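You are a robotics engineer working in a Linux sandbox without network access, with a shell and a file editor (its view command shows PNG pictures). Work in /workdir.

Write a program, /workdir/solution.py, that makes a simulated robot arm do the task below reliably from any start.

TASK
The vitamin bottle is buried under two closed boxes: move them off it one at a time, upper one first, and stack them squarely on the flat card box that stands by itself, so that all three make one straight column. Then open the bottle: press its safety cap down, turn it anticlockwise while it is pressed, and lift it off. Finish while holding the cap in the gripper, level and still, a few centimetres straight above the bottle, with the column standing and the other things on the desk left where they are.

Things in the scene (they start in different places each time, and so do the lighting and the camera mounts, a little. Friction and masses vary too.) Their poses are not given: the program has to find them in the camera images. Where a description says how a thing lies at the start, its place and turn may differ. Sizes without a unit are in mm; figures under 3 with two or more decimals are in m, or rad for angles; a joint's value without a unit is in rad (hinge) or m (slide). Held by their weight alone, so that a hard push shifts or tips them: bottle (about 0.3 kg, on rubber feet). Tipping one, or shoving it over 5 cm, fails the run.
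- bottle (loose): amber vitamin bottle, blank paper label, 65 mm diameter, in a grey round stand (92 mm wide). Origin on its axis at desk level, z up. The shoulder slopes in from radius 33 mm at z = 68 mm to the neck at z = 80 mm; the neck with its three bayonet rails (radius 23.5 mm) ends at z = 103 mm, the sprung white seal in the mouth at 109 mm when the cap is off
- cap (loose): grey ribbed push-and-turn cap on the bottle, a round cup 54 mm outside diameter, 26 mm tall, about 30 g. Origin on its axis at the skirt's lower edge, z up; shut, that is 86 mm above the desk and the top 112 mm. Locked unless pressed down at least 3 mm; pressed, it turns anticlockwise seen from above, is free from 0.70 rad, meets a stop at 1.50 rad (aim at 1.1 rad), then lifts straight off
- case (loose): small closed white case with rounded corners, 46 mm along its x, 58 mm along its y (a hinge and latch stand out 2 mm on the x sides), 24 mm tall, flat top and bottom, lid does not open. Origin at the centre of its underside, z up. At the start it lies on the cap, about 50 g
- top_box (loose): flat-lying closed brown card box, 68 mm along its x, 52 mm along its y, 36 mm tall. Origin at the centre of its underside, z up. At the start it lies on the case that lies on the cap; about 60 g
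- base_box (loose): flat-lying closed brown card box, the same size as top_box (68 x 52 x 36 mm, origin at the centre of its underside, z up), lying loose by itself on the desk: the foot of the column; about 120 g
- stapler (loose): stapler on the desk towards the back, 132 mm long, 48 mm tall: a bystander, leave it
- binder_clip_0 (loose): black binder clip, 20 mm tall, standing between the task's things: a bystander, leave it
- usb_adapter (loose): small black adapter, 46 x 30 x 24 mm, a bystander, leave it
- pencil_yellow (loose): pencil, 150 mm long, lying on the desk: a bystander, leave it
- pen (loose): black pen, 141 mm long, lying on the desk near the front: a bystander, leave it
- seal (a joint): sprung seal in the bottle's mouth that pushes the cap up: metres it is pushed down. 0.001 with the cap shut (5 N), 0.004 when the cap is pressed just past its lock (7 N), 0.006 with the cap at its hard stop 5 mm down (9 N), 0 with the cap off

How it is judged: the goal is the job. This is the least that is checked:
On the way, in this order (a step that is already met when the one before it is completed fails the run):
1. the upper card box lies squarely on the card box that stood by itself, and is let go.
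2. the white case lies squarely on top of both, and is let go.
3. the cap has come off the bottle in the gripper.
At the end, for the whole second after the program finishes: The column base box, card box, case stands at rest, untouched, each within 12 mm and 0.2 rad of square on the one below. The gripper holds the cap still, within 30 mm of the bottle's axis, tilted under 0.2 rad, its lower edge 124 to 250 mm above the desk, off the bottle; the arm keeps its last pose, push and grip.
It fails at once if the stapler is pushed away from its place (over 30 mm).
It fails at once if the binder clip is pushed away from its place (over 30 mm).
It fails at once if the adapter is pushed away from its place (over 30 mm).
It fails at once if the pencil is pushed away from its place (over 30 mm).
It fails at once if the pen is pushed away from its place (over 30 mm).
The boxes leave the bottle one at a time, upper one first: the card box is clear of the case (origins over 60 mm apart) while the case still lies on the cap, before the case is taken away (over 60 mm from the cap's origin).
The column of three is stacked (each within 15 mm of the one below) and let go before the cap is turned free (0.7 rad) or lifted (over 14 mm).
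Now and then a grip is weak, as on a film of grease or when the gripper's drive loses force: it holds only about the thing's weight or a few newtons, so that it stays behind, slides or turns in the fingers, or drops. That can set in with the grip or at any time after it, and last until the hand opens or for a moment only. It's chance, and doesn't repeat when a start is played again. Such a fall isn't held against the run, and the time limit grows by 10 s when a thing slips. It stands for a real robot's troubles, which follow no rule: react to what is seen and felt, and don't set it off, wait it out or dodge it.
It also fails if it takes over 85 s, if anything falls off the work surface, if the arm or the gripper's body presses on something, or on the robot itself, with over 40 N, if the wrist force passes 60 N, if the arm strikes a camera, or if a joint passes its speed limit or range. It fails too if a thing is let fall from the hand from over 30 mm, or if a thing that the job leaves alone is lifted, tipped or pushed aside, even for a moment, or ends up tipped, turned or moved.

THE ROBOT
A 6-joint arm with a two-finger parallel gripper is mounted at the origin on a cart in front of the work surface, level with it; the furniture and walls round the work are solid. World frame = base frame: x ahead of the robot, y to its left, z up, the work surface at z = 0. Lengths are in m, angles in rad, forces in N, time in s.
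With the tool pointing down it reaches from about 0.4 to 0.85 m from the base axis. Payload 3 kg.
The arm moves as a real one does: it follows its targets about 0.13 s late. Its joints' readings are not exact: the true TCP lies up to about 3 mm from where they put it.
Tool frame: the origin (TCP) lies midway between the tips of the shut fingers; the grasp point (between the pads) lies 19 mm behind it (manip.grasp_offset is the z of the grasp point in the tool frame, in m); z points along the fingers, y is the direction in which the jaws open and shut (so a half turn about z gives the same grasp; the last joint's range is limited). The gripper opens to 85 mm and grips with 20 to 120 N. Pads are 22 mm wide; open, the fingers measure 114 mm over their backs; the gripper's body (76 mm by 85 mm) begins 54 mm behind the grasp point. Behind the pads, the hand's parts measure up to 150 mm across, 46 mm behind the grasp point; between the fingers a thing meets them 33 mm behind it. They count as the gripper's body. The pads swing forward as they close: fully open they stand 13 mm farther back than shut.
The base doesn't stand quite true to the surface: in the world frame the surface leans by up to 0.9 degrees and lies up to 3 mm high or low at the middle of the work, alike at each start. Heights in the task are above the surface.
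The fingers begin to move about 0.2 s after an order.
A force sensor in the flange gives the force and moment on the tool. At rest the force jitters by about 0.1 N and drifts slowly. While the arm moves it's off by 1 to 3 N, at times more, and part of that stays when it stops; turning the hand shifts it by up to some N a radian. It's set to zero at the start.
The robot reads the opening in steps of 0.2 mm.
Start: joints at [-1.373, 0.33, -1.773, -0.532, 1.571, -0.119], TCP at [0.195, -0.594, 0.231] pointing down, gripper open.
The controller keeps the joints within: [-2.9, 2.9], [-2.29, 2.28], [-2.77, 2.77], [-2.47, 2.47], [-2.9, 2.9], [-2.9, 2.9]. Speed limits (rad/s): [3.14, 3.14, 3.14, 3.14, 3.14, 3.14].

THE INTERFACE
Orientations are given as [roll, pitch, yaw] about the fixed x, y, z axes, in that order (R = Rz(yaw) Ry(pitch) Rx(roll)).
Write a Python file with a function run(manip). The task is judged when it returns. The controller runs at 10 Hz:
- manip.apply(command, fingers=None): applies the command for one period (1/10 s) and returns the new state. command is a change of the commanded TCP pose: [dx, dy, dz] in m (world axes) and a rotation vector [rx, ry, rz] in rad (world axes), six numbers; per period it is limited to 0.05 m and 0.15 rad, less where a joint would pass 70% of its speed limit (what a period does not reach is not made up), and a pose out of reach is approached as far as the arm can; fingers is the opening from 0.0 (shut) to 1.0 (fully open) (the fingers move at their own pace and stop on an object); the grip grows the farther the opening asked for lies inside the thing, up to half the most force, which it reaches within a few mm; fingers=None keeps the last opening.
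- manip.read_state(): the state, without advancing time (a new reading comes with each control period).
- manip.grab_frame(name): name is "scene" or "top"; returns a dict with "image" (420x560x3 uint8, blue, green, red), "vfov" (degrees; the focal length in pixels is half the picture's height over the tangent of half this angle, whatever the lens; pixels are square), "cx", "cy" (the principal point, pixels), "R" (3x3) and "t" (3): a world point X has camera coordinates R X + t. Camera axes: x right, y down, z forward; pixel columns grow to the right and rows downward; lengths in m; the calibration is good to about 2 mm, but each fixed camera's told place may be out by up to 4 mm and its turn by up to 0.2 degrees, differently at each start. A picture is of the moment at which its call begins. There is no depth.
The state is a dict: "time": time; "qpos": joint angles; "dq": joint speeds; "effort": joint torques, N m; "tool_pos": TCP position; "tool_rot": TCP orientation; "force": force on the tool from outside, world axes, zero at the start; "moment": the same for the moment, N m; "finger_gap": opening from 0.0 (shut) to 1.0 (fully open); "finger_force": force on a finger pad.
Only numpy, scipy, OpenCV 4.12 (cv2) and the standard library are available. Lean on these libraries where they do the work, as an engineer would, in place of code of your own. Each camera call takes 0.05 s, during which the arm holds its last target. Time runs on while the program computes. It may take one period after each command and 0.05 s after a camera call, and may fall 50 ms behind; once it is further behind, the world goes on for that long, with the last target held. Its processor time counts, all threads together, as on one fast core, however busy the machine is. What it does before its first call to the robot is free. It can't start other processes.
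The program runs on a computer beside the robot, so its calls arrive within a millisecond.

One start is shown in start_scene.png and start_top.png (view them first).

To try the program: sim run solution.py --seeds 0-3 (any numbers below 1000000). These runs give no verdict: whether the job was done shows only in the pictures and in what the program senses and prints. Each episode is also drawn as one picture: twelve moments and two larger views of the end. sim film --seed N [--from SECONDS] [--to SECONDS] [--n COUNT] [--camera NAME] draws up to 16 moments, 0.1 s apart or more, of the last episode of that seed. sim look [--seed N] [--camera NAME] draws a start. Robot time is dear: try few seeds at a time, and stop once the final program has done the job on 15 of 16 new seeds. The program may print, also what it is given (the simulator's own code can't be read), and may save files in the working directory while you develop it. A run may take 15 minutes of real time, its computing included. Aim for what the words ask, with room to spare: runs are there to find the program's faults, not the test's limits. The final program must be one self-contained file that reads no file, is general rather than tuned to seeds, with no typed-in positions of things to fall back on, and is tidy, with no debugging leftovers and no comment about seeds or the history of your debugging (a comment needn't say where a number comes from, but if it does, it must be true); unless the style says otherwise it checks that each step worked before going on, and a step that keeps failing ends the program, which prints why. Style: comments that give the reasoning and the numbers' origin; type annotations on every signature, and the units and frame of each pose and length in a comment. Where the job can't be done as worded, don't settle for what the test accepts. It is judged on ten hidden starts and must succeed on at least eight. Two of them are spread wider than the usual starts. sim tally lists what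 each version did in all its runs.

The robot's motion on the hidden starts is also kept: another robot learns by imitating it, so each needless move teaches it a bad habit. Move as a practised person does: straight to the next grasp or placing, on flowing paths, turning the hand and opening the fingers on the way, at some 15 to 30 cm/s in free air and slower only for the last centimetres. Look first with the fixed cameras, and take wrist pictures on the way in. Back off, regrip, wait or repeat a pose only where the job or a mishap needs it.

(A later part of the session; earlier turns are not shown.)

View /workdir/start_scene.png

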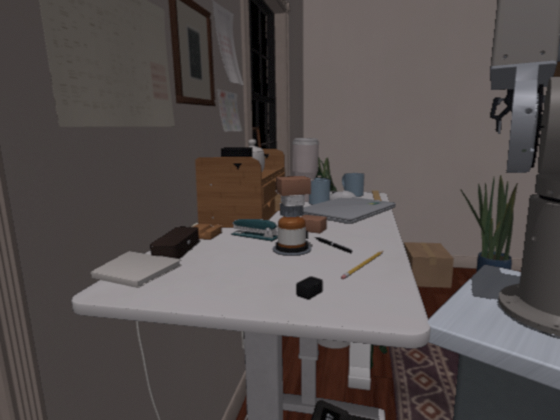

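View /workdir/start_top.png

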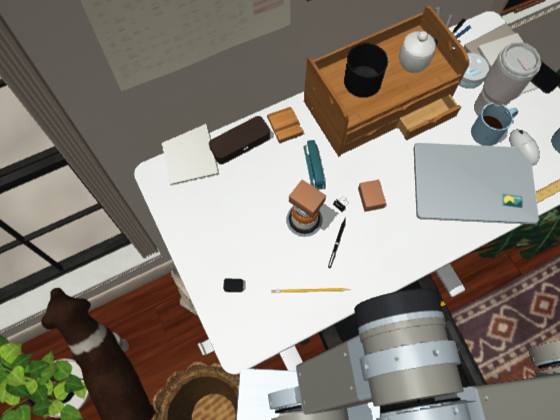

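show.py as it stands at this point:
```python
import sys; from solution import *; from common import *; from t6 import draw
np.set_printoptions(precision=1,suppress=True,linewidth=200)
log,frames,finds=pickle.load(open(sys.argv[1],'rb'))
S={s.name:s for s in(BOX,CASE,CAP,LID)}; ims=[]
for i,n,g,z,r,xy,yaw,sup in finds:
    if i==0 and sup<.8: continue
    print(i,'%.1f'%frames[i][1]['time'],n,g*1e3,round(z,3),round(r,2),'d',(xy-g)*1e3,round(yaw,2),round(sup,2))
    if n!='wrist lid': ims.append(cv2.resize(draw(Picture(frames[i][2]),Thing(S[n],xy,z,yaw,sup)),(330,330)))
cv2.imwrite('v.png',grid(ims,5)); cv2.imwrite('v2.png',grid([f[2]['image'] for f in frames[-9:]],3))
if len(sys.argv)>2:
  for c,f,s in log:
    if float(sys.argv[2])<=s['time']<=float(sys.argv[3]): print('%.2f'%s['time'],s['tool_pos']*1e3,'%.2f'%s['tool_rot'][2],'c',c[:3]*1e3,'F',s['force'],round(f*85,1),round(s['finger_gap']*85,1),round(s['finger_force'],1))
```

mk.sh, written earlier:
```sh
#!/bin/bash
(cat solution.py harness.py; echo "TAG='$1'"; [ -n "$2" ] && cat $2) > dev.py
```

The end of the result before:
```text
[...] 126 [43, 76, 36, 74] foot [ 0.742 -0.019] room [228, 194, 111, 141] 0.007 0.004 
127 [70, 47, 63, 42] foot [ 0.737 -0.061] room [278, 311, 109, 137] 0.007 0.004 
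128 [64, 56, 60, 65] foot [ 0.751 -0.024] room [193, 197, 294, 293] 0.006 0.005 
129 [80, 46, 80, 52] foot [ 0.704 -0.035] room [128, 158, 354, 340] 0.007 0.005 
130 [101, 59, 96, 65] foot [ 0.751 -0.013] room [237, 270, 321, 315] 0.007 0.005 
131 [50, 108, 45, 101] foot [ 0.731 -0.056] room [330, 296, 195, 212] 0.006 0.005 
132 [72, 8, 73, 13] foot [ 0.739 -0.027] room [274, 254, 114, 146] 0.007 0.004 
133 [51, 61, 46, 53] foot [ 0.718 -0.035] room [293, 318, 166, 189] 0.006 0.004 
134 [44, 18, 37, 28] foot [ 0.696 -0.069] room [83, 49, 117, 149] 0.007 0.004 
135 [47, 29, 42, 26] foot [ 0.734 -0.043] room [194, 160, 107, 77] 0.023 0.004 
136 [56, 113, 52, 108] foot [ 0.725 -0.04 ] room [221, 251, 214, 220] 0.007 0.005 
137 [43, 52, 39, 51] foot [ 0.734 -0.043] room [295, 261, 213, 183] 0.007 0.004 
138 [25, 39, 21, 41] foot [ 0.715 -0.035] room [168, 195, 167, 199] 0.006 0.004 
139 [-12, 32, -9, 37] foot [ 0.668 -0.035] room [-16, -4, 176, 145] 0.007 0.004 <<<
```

```bash
cd /workdir; ./mk.sh b; sim run dev.py --seeds 139; sim run dev.py --seeds 102
```

```text
seed 139: ran (23.74 s, 0.14 s of it while the program computed)
  peaks (forces smoothed over 0.04 s; joint_speed as a share of its limit): {'wrist_N': 23.42, 'joint_speed': 0.48}
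  printed:
    6.1 s: the case is not to be seen from here; looking again.
    13.6 s: the cap is not to be seen from here; looking again.
    Done: the column stands and the cap is held over the bottle.
    logs/b_20045.pkl
seed 139 drawn, picture: /workdir/pics/film_16_139.png
1 run
seed 102: ran (19.0 s)
  peaks (forces smoothed over 0.04 s; joint_speed as a share of its limit): {'wrist_N': 35.37, 'joint_speed': 0.49}
  printed:
    Done: the column stands and the cap is held over the bottle.
    logs/b_62279.pkl
seed 102 drawn, picture: /workdir/pics/film_17_102.png
1 run
```

```bash
cd /workdir; python3 show.py logs/b_20045.pkl; cp v.png v3.png; python3 show.py logs/b_62279.pkl 3.4 19 | cut -c1-120
```

View /workdir/pics/film_16_139.png

View /workdir/v3.png

```text
0 0.0 card box [688.1   8.7] 0.0 0.02 d [ 4.5 -0.4] 0.7 0.96
0 0.0 card box [476.5 -99.9] 0.136 0.02 d [ 3.8 -1.5] 0.57 0.96
1 1.9 wrist lid [ 389.1 -260.8] 0.525 0.01 d [0.1 0.3] 0.0 0.88
2 2.3 wrist lid [ 427.9 -188.9] 0.525 0.01 d [-0.3 -0.1] 0.0 0.86
3 8.3 wrist lid [439.2 242.8] 0.504 0.01 d [-1.5 -2.7] 0.0 0.88
3 8.3 card box [692.6   8.3] 0.036 0.03 d [-1.9  0.1] 0.7 0.98
3 8.3 card box [ 480.3 -101.4] 0.136 0.03 d [-142.3   27.1] 1.23 0.04
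3 8.3 case [690.7   8.4] 0.072 0.03 d [21.3 -1.2] 0.54 0.3
3 8.3 case [ 480.3 -101.4] 0.112 0.03 d [1.7 0.6] 1.93 0.89
4 16.0 wrist lid [439.  243.1] 0.505 0.01 d [-1.6 -2.6] 0.0 0.89
4 16.0 card box [692.6   8.3] 0.036 0.03 d [-30.8   1.9] 0.69 0.54
4 16.0 card box [ 480.3 -101.4] 0.136 0.03 d [-22.2  12.7] 1.48 0.02
4 16.0 card box [586.5 -46.5] 0.0 0.24 d [139.1 -26.4] 2.09 0.5
4 16.0 case [690.7   8.4] 0.072 0.03 d [ 0.  -0.4] 0.7 0.82
4 16.0 case [ 480.3 -101.4] 0.112 0.03 d [-9.9  4.4] 2.12 0.34
4 16.0 cap [ 480.3 -101.4] 0.086 0.03 d [ 0.2 -1.4] 0.35 0.91
0 0.0 card box [560.1 147.3] 0.0 0.02 d [3.  1.3] 0.32 0.84
0 0.0 card box [612.3 -25.5] 0.136 0.02 d [ 0.7 -0.8] 2.6 0.95
1 2.4 wrist lid [ 502.  -173.1] 0.526 0.01 d [2.6 2.7] 0.01 0.86
2 2.7 wrist lid [ 549.6 -108.6] 0.527 0.01 d [2.6 3.1] 0.05 0.86
3 6.8 wrist lid [560.2 145.7] 0.333 0.01 d [3.2 2.5] 0.4 0.89
3 6.8 case [613.  -26.3] 0.112 0.02 d [0.8 2.1] 1.3 0.54
4 8.5 wrist lid [612.4 -26.1] 0.423 0.01 d [2.8 2.4] 0.18 0.86
4 8.5 card box [563.1 148.6] 0.036 0.02 d [-0.4  0.5] 0.35 0.82
5 11.6 wrist lid [560.  146.1] 0.369 0.01 d [3.4 2.8] 0.35 0.95
5 11.6 cap [613.  -26.3] 0.086 0.02 d [-3.5  2.9] 0.45 0.95
6 13.0 wrist lid [605.5 -21. ] 0.417 0.01 d [2.9 2.4] 0.01 0.84
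6 13.0 case [562.7 149. ] 0.072 0.02 d [1.  2.5] 0.35 0.7
3.45 [611.8 -30.2 154.2] -0.54 c [ 0.   0.  -5.3] F [ 0.3  0.6 -0.7] 85.0 85.0 0.0
3.55 [611.6 -30.1 146.4] -0.54 c [0. 0. 0.] F [-0.5  0.3 -0.4] 46.0 85.0 0.0
3.65 [611.2 -29.9 143.2] -0.54 c [0. 0. 0.] F [ 0.4  0.4 -0.5] 46.0 85.0 0.0
3.75 [611.  -29.7 141.9] -0.54 c [0. 0. 0.] F [-0.4  0.4  0.4] 46.0 72.9 0.0
3.85 [610.8 -29.6 141.2] -0.54 c [0. 0. 0.] F [-0.1 -0.4  0.5] 46.0 58.7 0.0
3.95 [610.8 -29.6 141. ] -0.54 c [0. 0. 0.] F [-0.8  0.6  4. ] 46.0 51.1 66.7
4.05 [610.8 -29.6 141. ] -0.54 c [0.  0.  0.9] F [-0.9  0.2  4.2] 51.3 51.1 66.7
4.15 [610.8 -29.6 141. ] -0.54 c [0.  0.  6.6] F [-1.2  0.3  3.8] 51.3 51.1 66.7
4.25 [608.3 -29.2 141.8] -0.54 c [ 0.   0.  11.2] F [ 0.9  1.4 -0.7] 51.3 51.3 32.3
4.35 [607.5 -29.  150.9] -0.54 c [-0.2  0.6 11.2] F [ 0.8  0.3 -0.4] 51.3 51.3 32.2
4.45 [607.9 -28.3 162.3] -0.54 c [-1.5  5.1  6.6] F [-0.8 -1.7 -1.1] 51.3 51.3 32.2
4.55 [607.3 -23.4 171. ] -0.52 c [-3.6 12.5  0.9] F [-0.7 -0.3 -0.7] 51.3 51.3 32.2
4.65 [607.7 -12.7 177.9] -0.46 c [-5.7 19.8  0. ] F [ 0.8 -0.9 -0.3] 51.3 51.3 32.3
4.75 [602.7   5.2 178.7] -0.37 c [-7.  24.4 -0.5] F [ 1.2 -2.  -1.5] 51.3 51.3 32.3
4.85 [595.1  28.1 176.7] -0.26 c [-7.1 25.  -3.9] F [1.4 0.2 0.2] 51.3 51.3 32.4
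4.95 [588.4  52.6 173.4] -0.14 c [-7.1 25.  -9.4] F [ 1.1 -0.5 -1.8] 51.3 51.3 32.4
5.05 [582.2  77.5 168.7] -0.02 c [ -7.   24.4 -14.9] F [0.2 0.6 0.1] 51.3 51.3 32.4
5.15 [575.9 101.5 156.8] 0.10 c [ -5.7  19.8 -18.3] F [0.2 0.5 0.7] 51.3 51.3 32.4
5.25 [570.2 122.  139.8] 0.20 c [ -3.6  12.5 -18.8] F [ 1.  -0.7 -1.2] 51.3 51.3 32.4
5.35 [566.3 135.9 121.3] 0.27 c [ -1.5   5.1 -18.8] F [ 0.4  1.  -0.2] 51.3 51.3 32.4
5.45 [564.4 143.2 102.6] 0.30 c [ -0.2   0.6 -18.3] F [0.  1.2 0.4] 51.3 51.3 32.4
5.55 [563.8 145.6  84.6] 0.32 c [  0.    0.  -14.9] F [-0.2  1.4 -0.3] 51.3 51.3 32.4
5.65 [563.6 146.1  69.3] 0.32 c [ 0.   0.  -9.4] F [-0.1 -0.2 -0.1] 51.3 51.3 32.4
5.75 [563.5 146.2  58.6] 0.32 c [ 0.   0.  -3.9] F [ 0.6  0.9 -0.6] 51.3 51.3 32.4
5.85 [562.6 146.1  51.9] 0.32 c [ 0.   0.  -0.5] F [-0.1 -0.  -0.8] 51.3 51.3 32.4
5.95 [561.8 146.   48.6] 0.32 c [ 0.   0.  -1.5] F [ 0.5 -0.4 -1. ] 51.3 51.3 32.4
6.05 [561.3 145.9  46.3] 0.32 c [ 0.   0.  -1.5] F [ 0.4 -0.1 -0.9] 51.3 51.3 32.4
6.15 [561.  145.8  44.2] 0.32 c [ 0.   0.  -1.5] F [ 0.6  0.2 -0.9] 51.3 51.3 32.4
6.25 [560.8 145.8  42.4] 0.32 c [ 0.   0.  -1.5] F [-0. -0. -0.] 51.3 51.3 32.4
6.35 [560.6 145.8  40.7] 0.32 c [ 0.   0.  -1.5] F [-0.1 -0.6 -0.6] 51.3 51.3 32.4
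6.45 [561.1 145.9  39.9] 0.32 c [ 0.   0.  -1.5] F [-2.3 -0.9 17.4] 51.3 51.3 33.7
6.55 [561.7 145.9  39.9] 0.32 c [0.  0.  3.3] F [-4.3 -0.9 22.2] 67.3 51.3 34.0
6.65 [561.6 145.9  39.9] 0.32 c [0. 0. 0.] F [-4.1 -1.2 22.3] 67.3 51.3 34.0
6.75 [561.4 145.9  39.7] 0.32 c [0. 0. 0.] F [-0.3 -0.5  0.1] 67.3 64.4 0.0
6.90 [560.3 145.8  38.5] 0.32 c [0.  0.  0.5] F [ 0.1 -0.3  0.4] 67.3 67.4 0.0
7.00 [560.1 145.7  39.4] 0.32 c [0.  0.  4.1] F [-0.1  0.1 -0.7] 67.3 67.4 0.0
7.10 [560.3 145.8  44.1] 0.32 c [0.  0.  9.9] F [ 1.1 -0.2  0.3] 67.3 67.4 0.0
7.20 [560.4 145.8  53.4] 0.32 c [ 0.2 -0.6 15.5] F [ 0.5 -0.8 -0.9] 85.0 67.4 0.0
7.30 [559.5 145.7  66.8] 0.32 c [ 1.5 -5.1 18.6] F [ 0.7 -0.5 -1.2] 85.0 67.4 0.0
7.40 [557.8 142.5  81.9] 0.31 c [  3.6 -12.3  18.8] F [-1.4  1.  -2. ] 85.0 79.6 0.0
7.50 [560.4 132.1  99.6] 0.28 c [  5.7 -19.6  18.6] F [-0.   0.3 -1.1] 85.0 85.0 0.0
7.60 [566.  114.8 117.7] 0.22 c [  7.1 -24.   15.5] F [ 1.  -0.9 -1. ] 85.0 85.0 0.0
7.70 [572.9  92.8 133.3] 0.14 c [  7.2 -24.7   9.9] F [ 0.9  0.2 -2.1] 85.0 85.0 0.0
7.80 [580.2  69.  144.3] 0.06 c [  7.2 -24.7   4.1] F [ 1.1 -0.6 -0.8] 85.0 85.0 0.0
7.90 [587.5  44.7 150.2] -0.02 c [  7.1 -24.    0.5] F [ 1.3  0.5 -1.6] 85.0 85.0 0.0
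8.00 [595.4  21.2 156.1] -0.11 c [  5.7 -19.6   0. ] F [ 0.6 -0.2  1.5] 85.0 85.0 0.0
8.10 [601.4   1.1 157.5] -0.17 c [  3.6 -12.3  -1. ] F [-0.4 -0.1 -1.8] 85.0 85.0 0.0
8.20 [605.9 -13.3 156. ] -0.22 c [ 1.5 -5.1 -7. ] F [ 1.4 -0.2  1.1] 85.0 85.0 0.0
8.30 [607.2 -21.4 147.8] -0.25 c [  0.2  -0.6 -12.5] F [0.1 0.4 0.1] 85.0 85.0 0.0
8.40 [611.2 -25.1 139.6] -0.26 c [  0.    0.  -12.5] F [ 0.5 -0.   0.9] 85.0 85.0 0.0
8.50 [613.2 -26.2 129.8] -0.26 c [ 0.  0. -7.] F [ 0.3 -0.1  0.2] 85.0 85.0 0.0
8.65 [612.4 -26.6 119.3] -0.27 c [0. 0. 0.] F [-0.1 -0.7  0. ] 40.0 85.0 0.0
8.75 [612.  -26.8 117.8] -0.27 c [0. 0. 0.] F [0.3 0.5 0.5] 40.0 85.0 0.0
8.85 [611.8 -27.  117.2] -0.27 c [0. 0. 0.] F [-0.5  0.7  0.5] 40.0 72.9 0.0
8.95 [611.6 -27.1 117. ] -0.27 c [0. 0. 0.] F [-0.4  0.   1.1] 40.0 58.7 0.0
9.05 [611.7 -27.1 117.1] -0.27 c [0. 0. 0.] F [-1.4  0.9  4.7] 40.0 56.5 69.1
9.15 [611.7 -27.1 117.1] -0.27 c [0.  0.  1.1] F [-1.5  0.8  4.9] 56.7 56.5 69.1
9.25 [611.7 -27.1 117.1] -0.27 c [0.  0.  6.9] F [-1.3  0.8  4.9] 56.7 56.5 69.1
9.35 [609.5 -26.7 118.9] -0.27 c [-0.2  0.5  9.1] F [ 0.4 -0.2 -0.2] 56.7 56.5 68.8
9.45 [607.5 -26.4 125.8] -0.28 c [-1.3  4.5  6.9] F [ 0.9  0.1 -1.9] 56.7 56.8 45.4
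9.55 [607.7 -25.6 134.8] -0.30 c [-3.2 10.8  1.1] F [-0.6 -0.8  0. ] 56.7 56.8 45.4
9.65 [608.4 -17.7 141.2] -0.36 c [-5.1 17.2  0. ] F [ 1.9 -0.9  2.1] 56.7 56.8 45.4
9.75 [603.7  -2.4 141.5] -0.45 c [-6.2 21.1  0. ] F [ 0.3  0.2 -0.1] 56.7 56.8 45.4
9.85 [597.   17.4 140.3] -0.55 c [-6.4 21.7  0. ] F [-0.6 -0.3  0.9] 56.7 56.8 45.5
9.95 [591.1  38.7 140.6] -0.67 c [-6.4 21.7  0. ] F [-0.2 -1.2 -1.4] 56.7 56.8 45.5
10.05 [584.9  60.3 140.5] -0.79 c [-6.4 21.7 -0.9] F [-0.8  1.  -0.8] 56.7 56.8 45.5
10.15 [578.9  82.  139.2] -0.91 c [-6.2 21.1 -6.6] F [ 0.4  0.3 -1.4] 56.7 56.8 45.5
10.25 [574.  102.9 137.2] -1.02 c [ -5.1  17.2 -13.7] F [0.1 0.6 1.8] 56.7 56.8 45.4
10.35 [569.4 120.7 126.9] -1.11 c [ -3.2  10.8 -16.6] F [-0.1  0.1 -0.4] 56.7 56.8 45.5
10.45 [565.9 132.8 112. ] -1.18 c [ -1.3   4.5 -13.7] F [ 0.3  1.8 -0.2] 56.7 56.8 45.5
10.55 [564.  139.1  98.5] -1.21 c [-0.2  0.5 -6.6] F [-0.3  0.7 -0. ] 56.7 56.8 45.5
10.65 [563.1 141.5  90. ] -1.23 c [ 0.   0.  -0.9] F [-0.3 -0.1  0.2] 56.7 56.8 45.4
10.75 [562.1 143.2  85.7] -1.23 c [ 0.   0.  -1.5] F [ 0.9  0.9 -0.4] 56.7 56.8 45.4
10.85 [561.3 144.4  83. ] -1.22 c [ 0.   0.  -1.5] F [ 0.5  0.5 -0.1] 56.7 56.8 45.4
10.95 [560.8 145.2  80.8] -1.22 c [ 0.   0.  -1.5] F [ 0.1  0.1 -0. ] 56.7 56.8 45.4
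11.05 [560.5 145.7  78.9] -1.22 c [ 0.   0.  -1.5] F [0.6 0.6 0.4] 56.7 56.8 45.4
11.15 [560.3 146.   77.1] -1.22 c [ 0.   0.  -1.5] F [0.4 0.4 0.6] 56.7 56.8 45.4
11.25 [560.8 146.2  76.2] -1.22 c [ 0.   0.  -1.5] F [-3.8 -0.5 15.3] 56.7 56.8 46.9
11.35 [561.3 146.3  76.1] -1.22 c [0.  0.  3.3] F [-3.2 -1.2 17.7] 72.8 57.0 46.9
11.45 [561.3 146.3  76.2] -1.22 c [0. 0. 0.] F [-3.5 -1.2 17.5] 72.8 57.0 46.9
11.55 [561.2 146.3  76. ] -1.22 c [0. 0. 0.] F [ 0.3  0.1 -0.5] 72.8 69.6 0.0
11.70 [560.  146.1  74.7] -1.22 c [0.  0.  0.8] F [-0.2  0.2  0.6] 72.8 72.9 0.0
11.80 [559.5 146.1  76. ] -1.22 c [0.  0.  6.4] F [ 0.5 -0.  -0.9] 72.8 72.9 0.0
11.90 [558.6 146.   81.7] -1.22 c [ 0.2 -0.6 13. ] F [ 0.8  0.7 -1.4] 72.8 72.9 0.0
12.00 [556.5 145.7  91.4] -1.22 c [ 1.4 -5.1 15.3] F [-0.5  0.5 -1.1] 85.0 72.9 0.0
12.10 [556.7 143.9 104.8] -1.22 c [  3.3 -12.3  13. ] F [-0.6  1.7 -0.2] 85.0 72.9 0.0
12.20 [559.8 134.1 117.5] -1.22 c [  5.3 -19.6   6.4] F [ 0.7  0.1 -0.1] 85.0 84.3 0.0
12.30 [565.  116.9 125.4] -1.22 c [  6.5 -24.1   0.8] F [-0.5  1.4  0.7] 85.0 85.0 0.0
12.40 [571.3  94.7 128.3] -1.22 c [  6.7 -24.7   0. ] F [-0.1  0.9 -0.3] 85.0 85.0 0.0
12.50 [578.6  70.8 131.6] -1.22 c [  6.7 -24.7   0. ] F [ 0.1  0.1 -0.3] 85.0 85.0 0.0
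12.60 [586.1  46.5 134. ] -1.22 c [  6.5 -24.1   0. ] F [-0.4 -0.4  0.6] 85.0 85.0 0.0
12.70 [592.7  22.9 134.3] -1.22 c [  5.3 -19.6   0. ] F [-0.8 -0.6  0.2] 85.0 85.0 0.0
12.80 [598.2   2.8 134.2] -1.22 c [  3.3 -12.3  -1. ] F [ 0.4 -0.3  0.6] 85.0 85.0 0.0
12.90 [602.6 -12.3 132.2] -1.22 c [ 1.4 -5.1 -7.3] F [ 1.5 -1.3  1.9] 85.0 85.0 0.0
13.00 [603.3 -20.6 123.5] -1.22 c [  0.2  -0.6 -13.3] F [-0.  -0.7 -0.6] 85.0 85.0 0.0
13.15 [607.4 -25.3 112. ] -1.22 c [  0.    0.  -13.3] F [-0.  -0.1  1. ] 85.0 85.0 0.0
13.25 [609.4 -26.2 103.4] -1.22 c [ 0.   0.  -7.3] F [-0.5  0.4  1.6] 85.0 85.0 0.0
13.35 [608.4 -26.3  94.8] -1.22 c [0. 0. 0.] F [ 0.2 -0.  -0.5] 48.0 85.0 0.0
13.45 [607.7 -26.4  91.9] -1.22 c [0. 0. 0.] F [0.5 0.1 0. ] 48.0 85.0 0.0
13.55 [607.4 -26.4  91.2] -1.22 c [0. 0. 0.] F [-0.5  0.6  0.7] 48.0 72.9 0.0
13.65 [607.2 -26.4  91. ] -1.22 c [0. 0. 0.] F [-0.4  0.6  0.7] 48.0 58.7 0.0
13.75 [607.2 -26.6  91. ] -1.22 c [0. 0. 0.] F [-4.2 -0.1  4.5] 48.0 52.3 61.7
13.85 [607.2 -26.6  91. ] -1.22 c [ 0.   0.  -0.8] F [-3.9 -0.   4.8] 48.0 52.3 61.7
13.95 [607.5 -26.6  90.7] -1.22 c [ 0.   0.  -0.8] F [-3.9 -0.   6.8] 48.0 52.3 61.8
14.05 [607.1 -26.6  89.6] -1.22 c [ 0.   0.  -0.8] F [-4.2 -0.9  7.1] 48.0 52.3 61.9
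14.15 [607.  -26.5  88.7] -1.22 c [ 0.   0.  -0.8] F [-4.3 -0.5  7.2] 48.0 52.3 61.9
14.25 [607.  -26.6  88. ] -1.22 c [ 0.   0.  -0.8] F [-4.6 -0.3  8.1] 48.0 52.3 62.0
14.35 [607.1 -26.6  87.3] -1.22 c [ 0.   0.  -0.8] F [-5.2 -0.8  8.2] 48.0 52.3 62.1
14.45 [607.1 -26.6  86.5] -1.22 c [ 0.   0.  -0.8] F [-5.6 -0.7 10.5] 48.0 52.3 62.2
14.55 [607.6 -26.7  86.5] -1.22 c [ 0.   0.  -0.8] F [-12.9   0.1  24.7] 48.0 52.3 63.7
14.65 [608.  -26.7  86.5] -1.22 c [0.  0.  0.3] F [-16.2   0.3  31.8] 48.0 52.3 64.5
14.75 [608.  -26.7  86.6] -1.22 c [0.  0.  0.3] F [-16.8   0.3  31.8] 48.0 52.3 64.4
14.85 [608.  -26.7  86.6] -1.19 c [0.  0.  0.3] F [-16.1   0.   31.3] 48.0 52.3 64.4
14.95 [608.  -26.7  86.6] -1.14 c [0.  0.  0.3] F [-16.9  -0.6  30.5] 48.0 52.3 64.4
15.05 [608.  -26.7  86.6] -1.05 c [0.  0.  0.3] F [-15.4  -0.   30.9] 48.0 52.3 64.3
15.15 [608.1 -26.7  86.6] -0.94 c [0.  0.  0.3] F [-16.1   0.3  30. ] 48.0 52.3 64.3
15.25 [608.  -26.8  86.6] -0.82 c [0.  0.  0.3] F [-15.8  -1.4  28.8] 48.0 52.3 64.2
15.35 [608.  -26.8  86.6] -0.70 c [0.  0.  0.3] F [-15.2  -2.2  29.4] 48.0 52.3 64.1
15.45 [608.  -26.8  86.6] -0.58 c [0.  0.  0.3] F [-14.1  -2.2  28.2] 48.0 52.3 64.1
15.55 [608.  -26.7  86.6] -0.46 c [0.  0.  0.3] F [-13.6  -1.5  27.6] 48.0 52.3 64.0
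15.65 [608.  -26.7  86.6] -0.34 c [0.  0.  0.3] F [-12.6  -0.1  26. ] 48.0 52.3 63.8
15.75 [608.  -26.7  86.5] -0.24 c [0.  0.  0.3] F [-11.7  -0.9  25.3] 48.0 52.3 63.8
15.85 [608.  -26.7  86.6] -0.17 c [0.  0.  0.3] F [-11.3  -1.1  24.6] 48.0 52.3 63.7
15.95 [608.  -26.7  86.6] -0.14 c [0.  0.  0.3] F [-11.4  -0.2  25. ] 48.0 52.3 63.7
16.05 [607.8 -26.7  86.5] -0.13 c [0.  0.  0.3] F [-11.   -0.8  24.9] 48.0 52.3 63.7
16.15 [607.6 -26.7  86.4] -0.12 c [0.  0.  0.2] F [-9.7 -0.9 21.8] 48.0 52.3 63.4
16.25 [607.3 -26.6  86.5] -0.12 c [0.  0.  1.9] F [-6.8 -0.7 14.3] 48.0 52.3 62.6
16.35 [606.6 -26.5  87.2] -0.12 c [0.  0.  4.7] F [-1.1 -2.1  7.1] 48.0 52.3 61.9
16.45 [605.8 -26.3  90.6] -0.12 c [0.  0.  7.5] F [ 1.3 -0.3  3.9] 48.0 52.3 61.9
16.55 [603.7 -26.   95.6] -0.12 c [0.  0.  9.2] F [ 1.  -0.2 -0.3] 48.0 52.0 62.6
16.65 [603.9 -26.  105.3] -0.12 c [0.  0.  9.4] F [ 1.6  1.  -0.2] 48.0 52.0 62.7
16.75 [605.2 -26.2 116.8] -0.12 c [0.  0.  9.4] F [ 0.3  0.1 -1.2] 48.0 52.0 62.7
16.85 [605.9 -26.3 127.5] -0.12 c [0.  0.  9.2] F [ 0.4  0.2 -1. ] 48.0 52.0 62.7
16.95 [606.3 -26.4 137.3] -0.12 c [0.  0.  7.5] F [ 0.4 -0.8 -1. ] 48.0 52.0 62.7
17.05 [606.6 -26.4 145.3] -0.12 c [0.  0.  4.7] F [ 0.7 -0.1 -1. ] 48.0 52.0 62.7
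17.15 [606.7 -26.5 150.7] -0.12 c [0.  0.  1.9] F [ 0.9 -0.6  0.1] 48.0 52.0 62.7
17.25 [606.7 -26.5 153.4] -0.12 c [0.  0.  0.2] F [ 0.1  0.1 -0.5] 48.0 52.0 62.7
17.35 [606.7 -26.5 154.2] -0.12 c [0. 0. 0.] F [ 0.5 -0.2 -0.3] 48.0 52.0 62.7
17.45 [606.7 -26.5 154.4] -0.12 c [0. 0. 0.] F [ 0.5 -0.1 -0.8] 48.0 52.0 62.7
17.55 [606.7 -26.5 154.4] -0.12 c [0. 0. 0.] F [ 0.1  0.1 -0.2] 48.0 52.0 62.7
17.65 [606.7 -26.5 154.5] -0.12 c [0. 0. 0.] F [ 0.5  0.1 -0.6] 48.0 52.0 62.7
```

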